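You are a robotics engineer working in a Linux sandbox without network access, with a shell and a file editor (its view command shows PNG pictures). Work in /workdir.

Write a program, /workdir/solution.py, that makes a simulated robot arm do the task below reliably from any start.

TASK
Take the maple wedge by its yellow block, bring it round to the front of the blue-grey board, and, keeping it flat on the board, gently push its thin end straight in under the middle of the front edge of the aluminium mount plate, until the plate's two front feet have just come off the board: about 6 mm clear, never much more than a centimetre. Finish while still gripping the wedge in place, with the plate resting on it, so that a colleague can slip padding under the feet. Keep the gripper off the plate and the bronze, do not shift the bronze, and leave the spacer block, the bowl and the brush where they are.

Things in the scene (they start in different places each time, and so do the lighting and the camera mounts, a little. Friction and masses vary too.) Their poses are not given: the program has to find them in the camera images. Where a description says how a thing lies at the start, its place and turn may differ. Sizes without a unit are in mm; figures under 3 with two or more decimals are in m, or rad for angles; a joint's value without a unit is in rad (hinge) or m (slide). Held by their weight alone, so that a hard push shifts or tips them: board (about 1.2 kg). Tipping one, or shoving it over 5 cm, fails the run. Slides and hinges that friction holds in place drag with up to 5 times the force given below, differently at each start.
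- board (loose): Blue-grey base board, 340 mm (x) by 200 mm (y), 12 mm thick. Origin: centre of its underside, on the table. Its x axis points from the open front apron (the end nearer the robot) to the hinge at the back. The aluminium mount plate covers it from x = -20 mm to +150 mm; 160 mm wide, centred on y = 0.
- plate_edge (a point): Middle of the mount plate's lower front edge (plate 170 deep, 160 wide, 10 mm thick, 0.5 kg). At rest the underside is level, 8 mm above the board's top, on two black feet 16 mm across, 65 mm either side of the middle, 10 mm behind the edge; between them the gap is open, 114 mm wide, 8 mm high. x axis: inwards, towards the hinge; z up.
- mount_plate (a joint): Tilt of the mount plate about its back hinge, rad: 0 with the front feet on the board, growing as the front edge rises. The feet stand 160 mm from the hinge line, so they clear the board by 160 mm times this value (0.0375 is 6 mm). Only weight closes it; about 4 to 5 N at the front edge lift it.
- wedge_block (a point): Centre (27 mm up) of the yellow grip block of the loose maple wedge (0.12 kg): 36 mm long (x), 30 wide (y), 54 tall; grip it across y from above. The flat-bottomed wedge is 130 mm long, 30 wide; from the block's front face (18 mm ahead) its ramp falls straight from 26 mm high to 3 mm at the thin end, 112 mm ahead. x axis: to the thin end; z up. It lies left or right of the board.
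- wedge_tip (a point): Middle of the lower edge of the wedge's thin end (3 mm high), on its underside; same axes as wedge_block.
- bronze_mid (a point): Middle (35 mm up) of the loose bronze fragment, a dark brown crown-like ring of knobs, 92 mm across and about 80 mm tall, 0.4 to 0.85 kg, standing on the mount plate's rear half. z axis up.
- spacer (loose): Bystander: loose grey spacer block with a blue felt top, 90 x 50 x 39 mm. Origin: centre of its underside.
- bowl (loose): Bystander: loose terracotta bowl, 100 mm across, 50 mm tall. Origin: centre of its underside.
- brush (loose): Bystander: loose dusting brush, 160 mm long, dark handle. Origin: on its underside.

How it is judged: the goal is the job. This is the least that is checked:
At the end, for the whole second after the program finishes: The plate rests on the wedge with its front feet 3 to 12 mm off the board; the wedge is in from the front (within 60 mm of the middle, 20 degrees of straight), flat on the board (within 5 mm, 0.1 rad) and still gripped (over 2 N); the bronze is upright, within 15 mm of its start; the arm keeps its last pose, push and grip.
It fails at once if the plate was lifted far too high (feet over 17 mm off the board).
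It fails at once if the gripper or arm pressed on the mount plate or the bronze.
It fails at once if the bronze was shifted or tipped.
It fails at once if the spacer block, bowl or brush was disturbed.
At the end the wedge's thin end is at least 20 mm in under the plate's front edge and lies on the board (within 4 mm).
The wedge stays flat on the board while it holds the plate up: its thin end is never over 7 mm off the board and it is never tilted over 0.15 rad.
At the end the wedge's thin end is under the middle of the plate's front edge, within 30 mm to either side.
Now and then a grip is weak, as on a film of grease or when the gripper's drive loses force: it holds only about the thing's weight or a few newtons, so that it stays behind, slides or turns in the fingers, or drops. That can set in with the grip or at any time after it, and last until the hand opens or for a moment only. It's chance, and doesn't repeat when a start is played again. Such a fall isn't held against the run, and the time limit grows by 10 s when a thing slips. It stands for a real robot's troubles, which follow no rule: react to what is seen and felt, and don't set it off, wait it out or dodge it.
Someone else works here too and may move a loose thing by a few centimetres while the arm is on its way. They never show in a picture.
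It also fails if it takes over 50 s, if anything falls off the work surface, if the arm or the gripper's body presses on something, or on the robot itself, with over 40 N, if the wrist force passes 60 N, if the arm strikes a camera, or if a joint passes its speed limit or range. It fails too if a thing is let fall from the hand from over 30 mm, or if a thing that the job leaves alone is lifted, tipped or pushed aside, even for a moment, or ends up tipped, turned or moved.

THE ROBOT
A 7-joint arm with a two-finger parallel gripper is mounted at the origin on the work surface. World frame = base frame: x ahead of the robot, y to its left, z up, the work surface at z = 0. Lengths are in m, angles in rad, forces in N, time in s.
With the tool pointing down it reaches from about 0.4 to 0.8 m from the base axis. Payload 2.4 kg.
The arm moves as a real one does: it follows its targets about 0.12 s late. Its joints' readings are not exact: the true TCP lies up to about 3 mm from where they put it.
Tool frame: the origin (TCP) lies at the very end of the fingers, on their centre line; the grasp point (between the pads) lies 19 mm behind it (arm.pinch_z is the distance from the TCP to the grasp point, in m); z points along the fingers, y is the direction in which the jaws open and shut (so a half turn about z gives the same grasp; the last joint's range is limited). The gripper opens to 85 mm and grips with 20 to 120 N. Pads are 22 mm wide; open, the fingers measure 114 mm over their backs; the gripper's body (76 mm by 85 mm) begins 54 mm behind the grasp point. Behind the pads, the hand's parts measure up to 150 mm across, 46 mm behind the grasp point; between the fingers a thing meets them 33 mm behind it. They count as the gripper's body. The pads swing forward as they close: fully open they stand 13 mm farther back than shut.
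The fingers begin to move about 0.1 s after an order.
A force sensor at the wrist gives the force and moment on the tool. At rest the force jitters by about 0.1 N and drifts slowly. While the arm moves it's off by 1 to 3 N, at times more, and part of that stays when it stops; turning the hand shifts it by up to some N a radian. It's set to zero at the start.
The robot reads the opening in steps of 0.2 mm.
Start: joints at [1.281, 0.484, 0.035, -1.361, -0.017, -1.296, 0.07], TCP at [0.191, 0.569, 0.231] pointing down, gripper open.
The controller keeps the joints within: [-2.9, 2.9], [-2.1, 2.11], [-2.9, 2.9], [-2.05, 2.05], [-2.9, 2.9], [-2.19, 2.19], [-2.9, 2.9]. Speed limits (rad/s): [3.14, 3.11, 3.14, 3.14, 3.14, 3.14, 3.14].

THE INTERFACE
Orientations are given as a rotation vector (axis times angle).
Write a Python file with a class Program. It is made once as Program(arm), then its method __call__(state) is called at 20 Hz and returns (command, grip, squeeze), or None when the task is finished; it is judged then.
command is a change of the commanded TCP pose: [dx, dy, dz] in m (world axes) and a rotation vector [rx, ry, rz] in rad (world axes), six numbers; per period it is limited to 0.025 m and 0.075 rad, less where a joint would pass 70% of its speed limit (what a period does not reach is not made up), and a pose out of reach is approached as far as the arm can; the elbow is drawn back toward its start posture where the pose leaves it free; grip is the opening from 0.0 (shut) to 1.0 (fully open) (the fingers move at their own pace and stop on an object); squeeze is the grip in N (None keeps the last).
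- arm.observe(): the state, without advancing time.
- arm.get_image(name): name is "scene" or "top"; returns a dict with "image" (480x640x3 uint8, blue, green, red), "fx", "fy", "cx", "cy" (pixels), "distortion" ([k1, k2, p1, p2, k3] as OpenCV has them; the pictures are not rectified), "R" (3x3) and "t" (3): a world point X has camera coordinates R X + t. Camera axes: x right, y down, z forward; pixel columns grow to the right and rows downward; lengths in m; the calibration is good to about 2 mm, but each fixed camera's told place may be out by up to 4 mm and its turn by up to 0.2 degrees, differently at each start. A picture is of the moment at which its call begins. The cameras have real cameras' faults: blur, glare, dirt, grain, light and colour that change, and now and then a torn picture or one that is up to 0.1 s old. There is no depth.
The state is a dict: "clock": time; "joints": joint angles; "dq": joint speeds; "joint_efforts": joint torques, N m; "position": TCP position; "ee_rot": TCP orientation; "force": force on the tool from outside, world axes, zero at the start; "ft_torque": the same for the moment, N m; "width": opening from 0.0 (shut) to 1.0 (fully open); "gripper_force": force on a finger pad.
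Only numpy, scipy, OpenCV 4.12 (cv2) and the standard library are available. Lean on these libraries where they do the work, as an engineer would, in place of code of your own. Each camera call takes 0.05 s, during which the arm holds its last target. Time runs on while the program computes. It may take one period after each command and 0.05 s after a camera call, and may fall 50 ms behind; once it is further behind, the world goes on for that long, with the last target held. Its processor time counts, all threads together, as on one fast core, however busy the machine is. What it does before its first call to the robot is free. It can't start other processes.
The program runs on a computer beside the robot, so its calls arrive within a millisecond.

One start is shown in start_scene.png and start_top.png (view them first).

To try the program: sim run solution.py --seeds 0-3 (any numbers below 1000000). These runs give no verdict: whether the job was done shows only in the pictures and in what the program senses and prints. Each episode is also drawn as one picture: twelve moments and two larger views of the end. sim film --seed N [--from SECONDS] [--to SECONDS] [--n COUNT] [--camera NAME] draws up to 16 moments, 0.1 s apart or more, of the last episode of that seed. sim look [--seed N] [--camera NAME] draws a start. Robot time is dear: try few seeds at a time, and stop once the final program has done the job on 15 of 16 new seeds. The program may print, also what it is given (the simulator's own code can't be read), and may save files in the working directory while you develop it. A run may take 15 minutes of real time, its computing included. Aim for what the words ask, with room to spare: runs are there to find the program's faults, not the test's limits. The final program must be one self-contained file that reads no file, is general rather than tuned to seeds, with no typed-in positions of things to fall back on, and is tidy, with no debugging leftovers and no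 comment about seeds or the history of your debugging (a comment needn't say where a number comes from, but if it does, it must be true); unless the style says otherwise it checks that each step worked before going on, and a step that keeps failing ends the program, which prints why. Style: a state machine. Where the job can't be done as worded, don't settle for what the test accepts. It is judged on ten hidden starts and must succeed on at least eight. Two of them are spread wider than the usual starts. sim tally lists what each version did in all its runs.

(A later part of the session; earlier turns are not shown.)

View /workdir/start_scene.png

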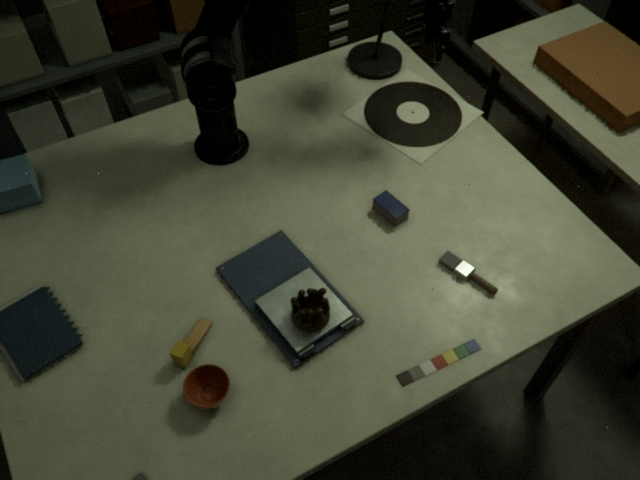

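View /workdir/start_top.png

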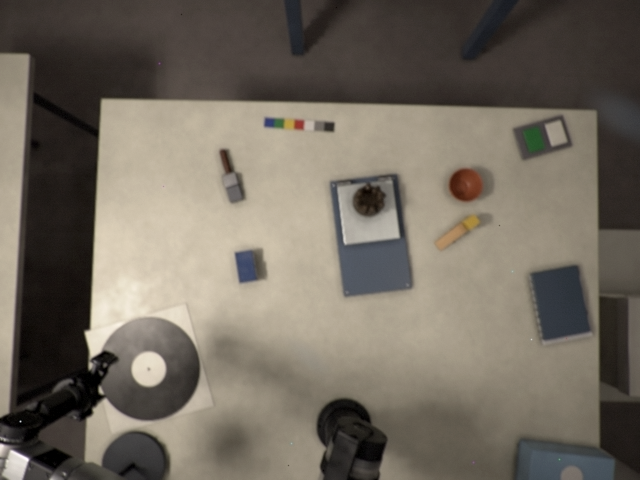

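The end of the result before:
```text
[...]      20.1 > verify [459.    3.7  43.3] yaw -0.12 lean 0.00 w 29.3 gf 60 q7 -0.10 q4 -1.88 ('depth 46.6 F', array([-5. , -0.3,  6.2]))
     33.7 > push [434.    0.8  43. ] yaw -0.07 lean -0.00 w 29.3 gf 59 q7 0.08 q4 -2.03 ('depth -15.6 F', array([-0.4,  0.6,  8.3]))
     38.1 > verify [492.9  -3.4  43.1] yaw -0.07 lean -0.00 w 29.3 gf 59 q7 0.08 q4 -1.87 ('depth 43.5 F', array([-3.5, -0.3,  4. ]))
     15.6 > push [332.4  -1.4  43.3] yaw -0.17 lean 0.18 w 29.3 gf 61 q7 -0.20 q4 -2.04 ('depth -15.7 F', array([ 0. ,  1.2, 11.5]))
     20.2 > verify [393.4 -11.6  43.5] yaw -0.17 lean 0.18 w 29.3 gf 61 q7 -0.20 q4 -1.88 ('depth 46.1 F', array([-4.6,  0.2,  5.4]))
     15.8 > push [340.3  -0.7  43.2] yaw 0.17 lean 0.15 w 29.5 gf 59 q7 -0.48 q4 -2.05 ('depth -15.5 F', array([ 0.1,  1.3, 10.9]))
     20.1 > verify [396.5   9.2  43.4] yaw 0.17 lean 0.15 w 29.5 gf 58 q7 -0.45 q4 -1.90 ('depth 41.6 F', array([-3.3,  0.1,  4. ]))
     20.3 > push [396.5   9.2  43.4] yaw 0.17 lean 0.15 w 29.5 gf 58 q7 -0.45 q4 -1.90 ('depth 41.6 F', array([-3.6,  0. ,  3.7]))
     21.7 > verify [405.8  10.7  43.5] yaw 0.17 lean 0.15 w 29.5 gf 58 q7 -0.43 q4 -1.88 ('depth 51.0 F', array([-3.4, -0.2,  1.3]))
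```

```bash
cd /workdir; awk '/^seed 4: /,/^seed 5: /' last.log | cut -c1-150; cut -c1-150 data/log6.txt | grep -v ' B '; for s in 1 2 3 5 7 8; do tail -14 data/log$s.txt | grep -E ' [BW] '|cut -c1-120; echo; done
```

View /workdir/pics/film_34_4.png

```text
seed 4: stopped at 44.67 s: the program stopped with an error, or used up its computing time (44.67 s, 0.27 s of it while the program computed)
  peaks (forces smoothed over 0.04 s; joint_speed as a share of its limit): {'wrist_N': 16.56, 'joint_speed': 0.18}
  printed:
    Traceback (most recent call last):
      File "/workdir/dbg.py", line 914, in __call__
        pickle.dump((s.log,REC,FITS,s.bystanders),open(f'/workdir/data/r_{k}.pkl','wb'))
        ~~~~~~~~~~~^^^^^^^^^^^^^^^^^^^^^^^^^^^^^^^^^^^^^^^^^^^^^^^^^^^^^^^^^^^^^^^^^^^^^
    OSError: [Errno 27] File too large
      0.0 > survey [190.7 568.5 249.6] yaw 1.25 lean 0.00 w 85.0 gf 0 q7 0.07 q4 -1.36 
          B [579.8 -77.4] -0.256 lift 0.0 q 0.93
          B [578.6 -76.4] -0.250 lift 0.0 q 1.00
          W 2 xyyw [423.5 296.5   0. ] d [ 3.5 -3.5  0. ] yaw 0.94 dy 0.101 pitch 0.000 q 0.95
      0.1 > approach [190.7 568.5 249.6] yaw 1.25 lean 0.00 w 85.0 gf 0 q7 0.07 q4 -1.36 
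          B [579.2 -76.9] -0.250 lift 0.1 q 0.99
          W 1 xyyw [421.8 297.6   0. ] d [-1.7  1.1  0. ] yaw 0.95 dy 0.011 pitch 0.000 q 0.97
          B [579.2 -76.9] -0.250 lift 0.2 q 0.99
          W 1 xyyw [420.5 299.2   0. ] d [-1.3  1.6  0. ] yaw 0.93 dy -0.024 pitch 0.000 q 0.96
      3.4 > grasp [421.9 298.2  95.4] yaw 0.95 lean -0.00 w 66.1 gf 0 q7 -0.33 q4 -1.76 
          W 1 xy [414.5 304.2  -0.1] d [-6.   4.8  0. ] yaw 0.93 dy 0.000 pitch 0.000 q 0.97
      5.7 > lift [420.5 299.5  30.9] yaw 0.93 lean -0.00 w 29.9 gf 3 q7 -0.30 q4 -1.80 
      5.7 s  lift: the grip has gone weak
      5.7 > put_down [420.5 299.5  30.9] yaw 0.93 lean -0.00 w 29.9 gf 3 q7 -0.30 q4 -1.80 
      6.1 > release [420.6 299.5  31.2] yaw 0.93 lean -0.00 w 29.9 gf 3 q7 -0.30 q4 -1.80 
          B [579.2 -76.9] -0.250 lift 0.1 q 1.00
          W 1 xyyw [413.6 304.8   0. ] d [-1.   0.5  0. ] yaw 0.92 dy -0.011 pitch 0.000 q 0.96
      7.6 > approach [420.7 299.3  95.2] yaw 0.93 lean -0.00 w 66.1 gf 0 q7 -0.28 q4 -1.77 
          B [579.2 -76.9] -0.250 lift 0.1 q 1.00
          W 1 xyyw [413.4 305.2   0. ] d [-0.1  0.4  0. ] yaw 0.91 dy -0.007 pitch 0.000 q 0.97
      8.4 > grasp [413.7 305.1  95.5] yaw 0.92 lean -0.00 w 66.1 gf 0 q7 -0.25 q4 -1.78 
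          W 1 xy [412.7 307.    0.6] d [-1.1  1.4  0. ] yaw 0.91 dy 0.000 pitch 0.000 q 0.96
     10.5 > lift [413.8 305.6  31.6] yaw 0.91 lean -0.00 w 30.1 gf 58 q7 -0.25 q4 -1.81 
          W 1 xy [411.2 305.6  28.2] d [-1.2 -1.3  0. ] yaw 0.91 dy 0.000 pitch 0.000 q 0.96
     11.7 > carry [413.5 305.5  59.2] yaw 0.91 lean -0.00 w 30.1 gf 57 q7 -0.25 q4 -1.80 
          plan [41.3 30.5 90.9] [41.3 26.5 61.9] [ 47.3  10.5 -25. ] True
          B [579.2 -76.9] -0.249 lift 0.3 q 0.99
          W 1 xy [469.7 104.6  28.5] d [-1.1 -0.5  0. ] yaw -0.25 dy 0.000 pitch 0.000 q 0.95
          W 1 xypt [460.8 108.7  28.5] d [-8.8  4.1  0. ] yaw -0.25 dy 0.000 pitch 0.171 q 0.97
     13.5 s  carry: the wedge has slipped in the fingers
     13.5 > put_down [473.  105.   59.5] yaw -0.25 lean -0.00 w 30.1 gf 57 q7 0.33 q4 -1.82 
     14.7 > release [473.  105.4  37.3] yaw -0.25 lean -0.00 w 30.1 gf 57 q7 0.34 q4 -1.84 
          B [579.2 -76.9] -0.250 lift 0.2 q 0.99
          W 1 xyyw [470.2 107.5   0. ] d [0.5 2.4 0. ] yaw -0.32 dy -0.074 pitch 0.000 q 0.97
     16.2 > approach [473.2 105.4  95.4] yaw -0.25 lean -0.00 w 66.1 gf 0 q7 0.40 q4 -1.82 
          B [579.2 -76.9] -0.250 lift 0.1 q 1.00
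          W 1 xyyw [470.1 107.7   0. ] d [-0.2  0.3  0. ] yaw -0.33 dy -0.004 pitch 0.000 q 0.97
     17.1 > grasp [470.3 107.7  95.5] yaw -0.32 lean -0.00 w 66.1 gf 0 q7 0.48 q4 -1.83 
          W 1 xy [469.6 110.5   0.1] d [-0.6  2.5  0. ] yaw -0.33 dy 0.000 pitch 0.000 q 0.96
     19.2 > lift [470.2 108.   31.1] yaw -0.33 lean -0.00 w 29.3 gf 62 q7 0.48 q4 -1.87 
     19.4 s  lift: the grip has gone weak
     19.4 > put_down [470.  108.1  31. ] yaw -0.33 lean -0.00 w 29.9 gf 3 q7 0.48 q4 -1.87 
     19.6 > release [470.4 108.1  31.7] yaw -0.33 lean -0.00 w 29.9 gf 3 q7 0.48 q4 -1.87 
          B [579.1 -76.9] -0.250 lift 0.0 q 0.99
          W 1 xyyw [470.8 109.2   0. ] d [ 1.  -1.4  0. ] yaw -0.31 dy 0.017 pitch 0.000 q 0.97
     21.1 > approach [470.2 107.7  95.3] yaw -0.33 lean -0.00 w 66.1 gf 0 q7 0.51 q4 -1.84 
          B [579.2 -76.9] -0.250 lift 0.0 q 0.99
          W 1 xyyw [470.8 109.2   0. ] d [-0. -0.  0.] yaw -0.31 dy 0.000 pitch 0.000 q 0.97
     21.9 > grasp [471.3 109.6  95.5] yaw -0.31 lean -0.00 w 66.1 gf 0 q7 0.51 q4 -1.84 
          W 1 xy [470.7 110.3   0.4] d [-0.3  0.7  0. ] yaw -0.31 dy 0.000 pitch 0.000 q 0.96
     24.1 > lift [471.  109.7  31.4] yaw -0.31 lean -0.00 w 29.3 gf 60 q7 0.50 q4 -1.88 
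          W 1 xy [474.1 108.9  28.3] d [ 3.5 -1.1  0. ] yaw -0.31 dy 0.000 pitch 0.000 q 0.96
     25.2 > carry [470.9 109.4  59.3] yaw -0.31 lean -0.00 w 29.3 gf 65 q7 0.51 q4 -1.87 
          plan [ 47.1  10.9 -31.1] [ 47.2  13.7 -25. ] [ 47.3  10.5 -25. ] True
          B [579.2 -77. ] -0.250 lift 0.2 q 0.99
          W 1 xy [476.3 104.9  28.5] d [-0.1  0.3  0. ] yaw -0.25 dy 0.000 pitch 0.000 q 0.96
          W 1 xypt [473.4 106.3  28.5] d [-2.9  1.3  0. ] yaw -0.25 dy 0.000 pitch 0.046 q 0.96
     26.3 > line_up [473.2 105.1  59.5] yaw -0.25 lean -0.00 w 29.3 gf 65 q7 0.45 q4 -1.87 
          B [579.2 -76.9] -0.249 lift 0.4 q 0.99
          W 1 xy [439.4 -39.5  28.3] d [0.2 0.5 0. ] yaw -0.25 dy 0.000 pitch 0.000 q 0.94
          W 1 xypt [437.1 -38.7  28.3] d [-2.3  0.8  0. ] yaw -0.25 dy 0.000 pitch 0.036 q 0.94
     28.8 > lay [436.  -39.9  59.3] yaw -0.25 lean -0.00 w 29.3 gf 65 q7 0.12 q4 -1.99 
     30.3 s  lay: the wedge touched too early to be flat
     30.3 > put_down [437.4 -41.4  49.2] yaw -0.25 lean -0.01 w 29.3 gf 66 q7 0.11 q4 -1.99 ('depth -14.2 F', array([-0.9, -0.1,  2.5]))
     30.6 > release [437.5 -41.4  49. ] yaw -0.25 lean -0.01 w 29.3 gf 66 q7 0.11 q4 -1.99 ('depth -14.1 F', array([-1.2, -0. ,  3.9]))
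          B [579.2 -76.9] -0.249 lift 0.1 q 0.99
          W 1 xyyw [439.3 -41.   12. ] d [-1.6  0.   0. ] yaw -0.23 dy 0.022 pitch 0.000 q 0.96
     32.1 > approach [435.8 -40.  107.1] yaw -0.25 lean -0.00 w 66.1 gf 0 q7 0.14 q4 -1.95 ('depth -16.1 F', array([ 1.2, -0.2, -7.4]))
          B [579.1 -76.9] -0.249 lift 0.0 q 0.99
          W 1 xyyw [439.2 -41.   12. ] d [-0.  0.  0.] yaw -0.23 dy -0.000 pitch 0.000 q 0.96
     32.9 > grasp [439.4 -40.7 107.4] yaw -0.23 lean -0.00 w 66.1 gf 0 q7 0.12 q4 -1.95 ('depth -12.4 F', array([ 1.2, -0.2, -7.3]))
          W 1 xy [439.1 -39.8  12.7] d [-0.6  0.9  0. ] yaw -0.23 dy 0.000 pitch 0.000 q 0.95
     35.1 > lift [439.7 -40.7  43.7] yaw -0.23 lean -0.00 w 29.3 gf 59 q7 0.08 q4 -1.99 ('depth -12.1 F', array([0.3, 0.2, 9.3]))
          W 1 xy [438.4 -39.4  28.3] d [-0.3  0.2  0. ] yaw -0.23 dy 0.000 pitch 0.000 q 0.93
     36.1 > line_up [439.3 -40.5  59.3] yaw -0.23 lean -0.00 w 29.3 gf 59 q7 0.09 q4 -1.98 ('depth -12.5 F', array([ 1.4,  0. , -8.5]))
          B [579.1 -76.9] -0.249 lift 0.3 q 0.98
          W 1 xy [435.3 -39.4  28.4] d [ 0.3 -0.4  0. ] yaw -0.25 dy 0.000 pitch 0.000 q 0.94
          W 1 xypt [432.9 -38.6  28.4] d [-2.4  0.8  0. ] yaw -0.25 dy 0.000 pitch 0.039 q 0.94
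     36.9 > lay [435.9 -40.1  59.4] yaw -0.25 lean -0.00 w 29.3 gf 59 q7 0.11 q4 -1.98 ('depth -15.8 F', array([ 1.6,  0.1, -8.5]))
     39.5 > push [435.9 -40.1  43.7] yaw -0.25 lean -0.00 w 29.3 gf 59 q7 0.10 q4 -1.99 ('depth -15.9 F', array([-1.4,  0.5,  8.4]))
     44.3 > verify [498.6 -56.1  43.8] yaw -0.25 lean 0.00 w 29.3 gf 59 q7 0.10 q4 -1.82 ('depth 48.8 F', array([-4.9,  0.2,  6.9]))
          B [579.3 -76.9] -0.250 lift 5.6 q 0.99
          W 1 xy [498.4 -54.9  12.9] d [0.2 0.5 0. ] yaw -0.25 dy 0.000 pitch 0.000 q 0.94
     44.7 s  done: the feet are 5.3 mm clear
    KEY 671510
seed 5: ran (21.82 s, 0.23 s of it while the program computed)
seed 6: ran (39.84 s, 0.29 s of it while the program computed)
  peaks (forces smoothed over 0.04 s; joint_speed as a share of its limit): {'wrist_N': 7.14, 'joint_speed': 0.37}
  printed:
      0.0 > survey [190.7 568.5 249.6] yaw 1.25 lean 0.00 w 85.0 gf 0 q7 0.07 q4 -1.36 
          W 2 xyyw [ 462.3 -345.3    0. ] d [ 2.3 -0.3  0. ] yaw 2.72 dy -0.001 pitch 0.000 q 0.96
      0.1 > approach [190.7 568.5 249.6] yaw 1.25 lean 0.00 w 85.0 gf 0 q7 0.07 q4 -1.36 
          W 1 xyyw [ 463.1 -345.4    0. ] d [ 0.8 -0.1  0. ] yaw 2.72 dy 0.000 pitch 0.000 q 0.97
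          W 1 xyyw [ 463.2 -345.3    0. ] d [0.1 0.  0. ] yaw 2.74 dy 0.014 pitch 0.000 q 0.95
      5.2 > grasp [ 463.1 -345.1   94.7] yaw -0.42 lean 0.00 w 66.1 gf 0 q7 -0.27 q4 -1.55 
          W 1 xy [ 462.2 -342.3    0.3] d [-1.1  2.7  0. ] yaw 2.74 dy 0.000 pitch 0.000 q 0.94
      7.3 > lift [ 463.3 -345.    31.3] yaw -0.41 lean -0.00 w 29.3 gf 60 q7 -0.23 q4 -1.61 
          W 1 xy [ 463.  -342.6   28.3] d [ 0.6 -0.2  0. ] yaw 2.74 dy 0.000 pitch 0.000 q 0.94
      8.5 > carry [ 463.5 -345.1   59.3] yaw -0.41 lean -0.00 w 29.3 gf 60 q7 -0.21 q4 -1.61 
          plan [ 46.4 -34.5 273.6] [ 46.5 -26.9 352.9] [ 46.6 -19.2 432.1] True
     10.5 > put_down [ 465.4 -191.9   59.8] yaw 1.18 lean -0.00 w 29.3 gf 60 q7 -1.38 q4 -1.90 
     11.5 > release [ 466.1 -192.    37.2] yaw 1.18 lean -0.00 w 29.3 gf 60 q7 -1.42 q4 -1.89 
          W 1 xyyw [ 466.9 -194.2    0. ] d [ 1.4 -4.8  0. ] yaw 4.35 dy 0.025 pitch 0.000 q 0.97
     13.0 > approach [ 466.1 -192.    95.6] yaw 1.18 lean -0.00 w 66.1 gf 0 q7 -1.48 q4 -1.84 
          W 1 xyyw [ 467.2 -194.5    0. ] d [ 0.2 -0.3  0. ] yaw 4.35 dy 0.000 pitch 0.000 q 0.97
     16.2 > grasp [ 467.8 -193.6   95.3] yaw -1.93 lean -0.00 w 66.1 gf 0 q7 1.34 q4 -1.71 
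          W 1 xy [ 470.7 -195.1    0.5] d [ 3.2 -0.9  0. ] yaw -1.94 dy 0.000 pitch 0.000 q 0.97
     18.3 > lift [ 467.5 -194.2   31.5] yaw -1.94 lean -0.00 w 29.3 gf 65 q7 1.43 q4 -1.79 
          W 1 xy [ 490.2 -197.7   28.6] d [19.  -2.5  0. ] yaw -1.94 dy 0.000 pitch 0.000 q 0.97
     19.5 s  lift: the wedge did not come up with the hand
     19.5 > put_down [ 468.  -194.3   59.6] yaw -1.94 lean -0.00 w 29.7 gf 10 q7 1.47 q4 -1.78 
     20.7 > release [ 467.4 -194.2   37.3] yaw -1.94 lean -0.00 w 29.7 gf 10 q7 1.49 q4 -1.81 
          W 1 xyyw [ 469.  -194.8    0. ] d [-20.6   2.8   0. ] yaw -1.92 dy 0.016 pitch 0.000 q 0.97
     22.2 > approach [ 467.4 -194.2   95.3] yaw -1.94 lean -0.00 w 66.1 gf 0 q7 1.53 q4 -1.78 
          W 1 xyyw [ 469.1 -194.8    0. ] d [ 0.1 -0.   0. ] yaw -1.92 dy -0.001 pitch 0.000 q 0.97
     23.0 > grasp [ 469.1 -194.5   95.3] yaw -1.92 lean -0.00 w 66.1 gf 0 q7 1.52 q4 -1.78 
          W 1 xy [ 470.3 -195.4    0.2] d [ 1.  -0.9  0. ] yaw -1.92 dy 0.000 pitch 0.000 q 0.97
     25.1 > lift [ 469.3 -194.5   31.2] yaw -1.92 lean -0.00 w 29.3 gf 59 q7 1.53 q4 -1.82 
          W 1 xy [ 470.  -196.2   28.3] d [-0.  -0.6  0. ] yaw -1.92 dy 0.000 pitch 0.000 q 0.98
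     26.3 > carry [ 469.  -194.8   59.3] yaw -1.92 lean -0.00 w 29.3 gf 59 q7 1.54 q4 -1.81 
          plan [  46.9  -19.5 -192.2] [ 44.6 -20.2 -99.7] [ 42.3 -14.9  -7.2] True
          W 1 xy [ 427.6 -150.5   29.2] d [ 3.5 -0.2  0. ] yaw -0.07 dy 0.000 pitch 0.000 q 0.96
          W 1 xypt [ 426.7 -150.3   29.2] d [-0.9  0.2  0. ] yaw -0.07 dy 0.000 pitch 0.015 q 0.96
     28.5 > line_up [ 423.1 -148.8   60.2] yaw -0.07 lean -0.00 w 29.3 gf 59 q7 -0.14 q4 -2.03 
          W 1 xy [438.2   0.   28.2] d [-0.2  0.9  0. ] yaw -0.07 dy 0.000 pitch 0.000 q 0.95
          W 1 xypt [438.3   0.   28.2] d [ 0.1 -0.   0. ] yaw -0.07 dy 0.000 pitch -0.001 q 0.95
     31.0 > lay [433.9   0.9  59.2] yaw -0.07 lean -0.00 w 29.3 gf 59 q7 0.11 q4 -2.03 
     33.7 > push [434.    0.8  43. ] yaw -0.07 lean -0.00 w 29.3 gf 59 q7 0.08 q4 -2.03 ('depth -15.6 F', array([-0.4,  0.6,  8.3]))
     38.1 > verify [492.9  -3.4  43.1] yaw -0.07 lean -0.00 w 29.3 gf 59 q7 0.08 q4 -1.87 ('depth 43.5 F', array([-3.5, -0.3,  4. ]))
          W 1 xy [497.1  -3.1  12.1] d [-0.1  1.2  0. ] yaw -0.07 dy 0.000 pitch 0.000 q 0.95
     38.5 s  done: the feet are 5.7 mm clear
    KEY 462363
          B [579.5 -46.4] 0.268 lift -1.8 q 0.98
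          W 1 xy [395.6  61.9  28.7] d [0.2 0.9 0. ] yaw 0.27 dy 0.000 pitch 0.000 q 0.89
          W 1 xypt [394.2  62.3  28.7] d [-1.4  0.4  0. ] yaw 0.27 dy 0.000 pitch 0.020 q 0.89
          B [579.4 -46.4] 0.269 lift -1.9 q 0.99
          W 1 xy [437.  -81.9  28.3] d [2.  0.1 0. ] yaw 0.27 dy 0.000 pitch 0.000 q 0.93
          W 1 xypt [433.3 -81.2  28.3] d [-3.7  0.7  0. ] yaw 0.27 dy 0.000 pitch 0.053 q 0.94
          B [579.5 -46.4] 0.269 lift 3.5 q 0.98
          W 1 xy [495.4 -64.9  11.9] d [-2.6  0.7  0. ] yaw 0.27 dy 0.000 pitch 0.000 q 0.95

          B [563.5  72.3] -0.243 lift -0.3 q 0.87
          W 1 xy [382.5 -31.2  28.9] d [-3.2  6.5  0. ] yaw -0.24 dy 0.000 pitch 0.000 q 0.94
          W 1 xypt [380.7 -30.6  28.9] d [-1.8  0.7  0. ] yaw -0.24 dy 0.000 pitch 0.029 q 0.94
          B [563.3  72.4] -0.243 lift -0.9 q 0.88
          W 1 xy [419.4 114.7  28.3] d [1.6 0.8 0. ] yaw -0.24 dy 0.000 pitch 0.000 q 0.95
          W 1 xypt [421.3 113.9  28.3] d [ 1.9 -0.8  0. ] yaw -0.24 dy 0.000 pitch -0.032 q 0.95
          B [563.3  72.6] -0.243 lift 5.1 q 0.94
          W 1 xy [483.8  99.4  12.9] d [ 0. -0.  0.] yaw -0.24 dy 0.000 pitch 0.000 q 0.93

          B [549.   28.4] 0.053 lift 0.4 q 0.79
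          W 1 xy [ 412.4 -129.6   29. ] d [2.3 0.2 0. ] yaw 0.05 dy 0.000 pitch 0.000 q 0.96
          W 1 xypt [ 412.4 -129.6   29. ] d [0. 0. 0.] yaw 0.05 dy 0.000 pitch -0.000 q 0.96
          B [548.2  28.4] 0.053 lift -0.5 q 0.82
          W 1 xy [405.6  20.5  28.5] d [1.1 0.8 0. ] yaw 0.05 dy 0.000 pitch 0.000 q 0.95
          W 1 xypt [405.4  20.6  28.5] d [-0.2  0.1  0. ] yaw 0.05 dy 0.000 pitch 0.003 q 0.95
          B [548.7  28.7] 0.051 lift 5.4 q 0.83
          W 1 xy [463.4  24.3  12.2] d [-0.7  0.5  0. ] yaw 0.05 dy 0.000 pitch 0.000 q 0.95

          B [544.   -6.9] -0.123 lift 0.6 q 0.75
          W 1 xy [ 379.7 -136.7   28.9] d [-1.1  0.3  0. ] yaw -0.12 dy 0.000 pitch 0.000 q 0.94
          W 1 xypt [ 379.1 -136.6   28.9] d [-0.6  0.1  0. ] yaw -0.12 dy 0.000 pitch 0.010 q 0.94
          B [543.7  -6.8] -0.125 lift 0.3 q 0.78
          W 1 xy [398.6  11.9  28.4] d [1.1 0.9 0. ] yaw -0.12 dy 0.000 pitch 0.000 q 0.93
          W 1 xypt [399.5  11.6  28.4] d [ 0.9 -0.3  0. ] yaw -0.12 dy 0.000 pitch -0.014 q 0.93
          B [543.9  -6.8] -0.124 lift 6.1 q 0.78
          W 1 xy [458.    5.7  12.3] d [-2.9  1.1  0. ] yaw -0.12 dy 0.000 pitch 0.000 q 0.94

          B [478.2 -26.2] -0.166 lift -0.3 q 0.83
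          W 1 xy [358.4 150.8  29. ] d [1.7 4.9 0. ] yaw -0.17 dy 0.000 pitch 0.000 q 0.96
          W 1 xypt [361.2 149.5  29. ] d [ 2.8 -1.3  0. ] yaw -0.17 dy 0.000 pitch -0.051 q 0.97
          B [478. -26.] -0.166 lift -0.5 q 0.81
          W 1 xy [334.6   2.3  28.4] d [ 1.4 -0.6  0. ] yaw -0.16 dy 0.000 pitch 0.000 q 0.95
          W 1 xypt [338.1   0.9  28.4] d [ 3.5 -1.3  0. ] yaw -0.16 dy 0.000 pitch -0.056 q 0.95
          B [477.8 -26. ] -0.166 lift 4.8 q 0.82
          W 1 xy [395.5  -9.   12.5] d [-0.5 -0.4  0. ] yaw -0.17 dy 0.000 pitch 0.000 q 0.96

          B [485.5  25.4] 0.169 lift 5.2 q 0.93
          W 1 xy [410.5  10.7  12.5] d [-0.  0.  0.] yaw 0.17 dy 0.000 pitch 0.000 q 0.96
```

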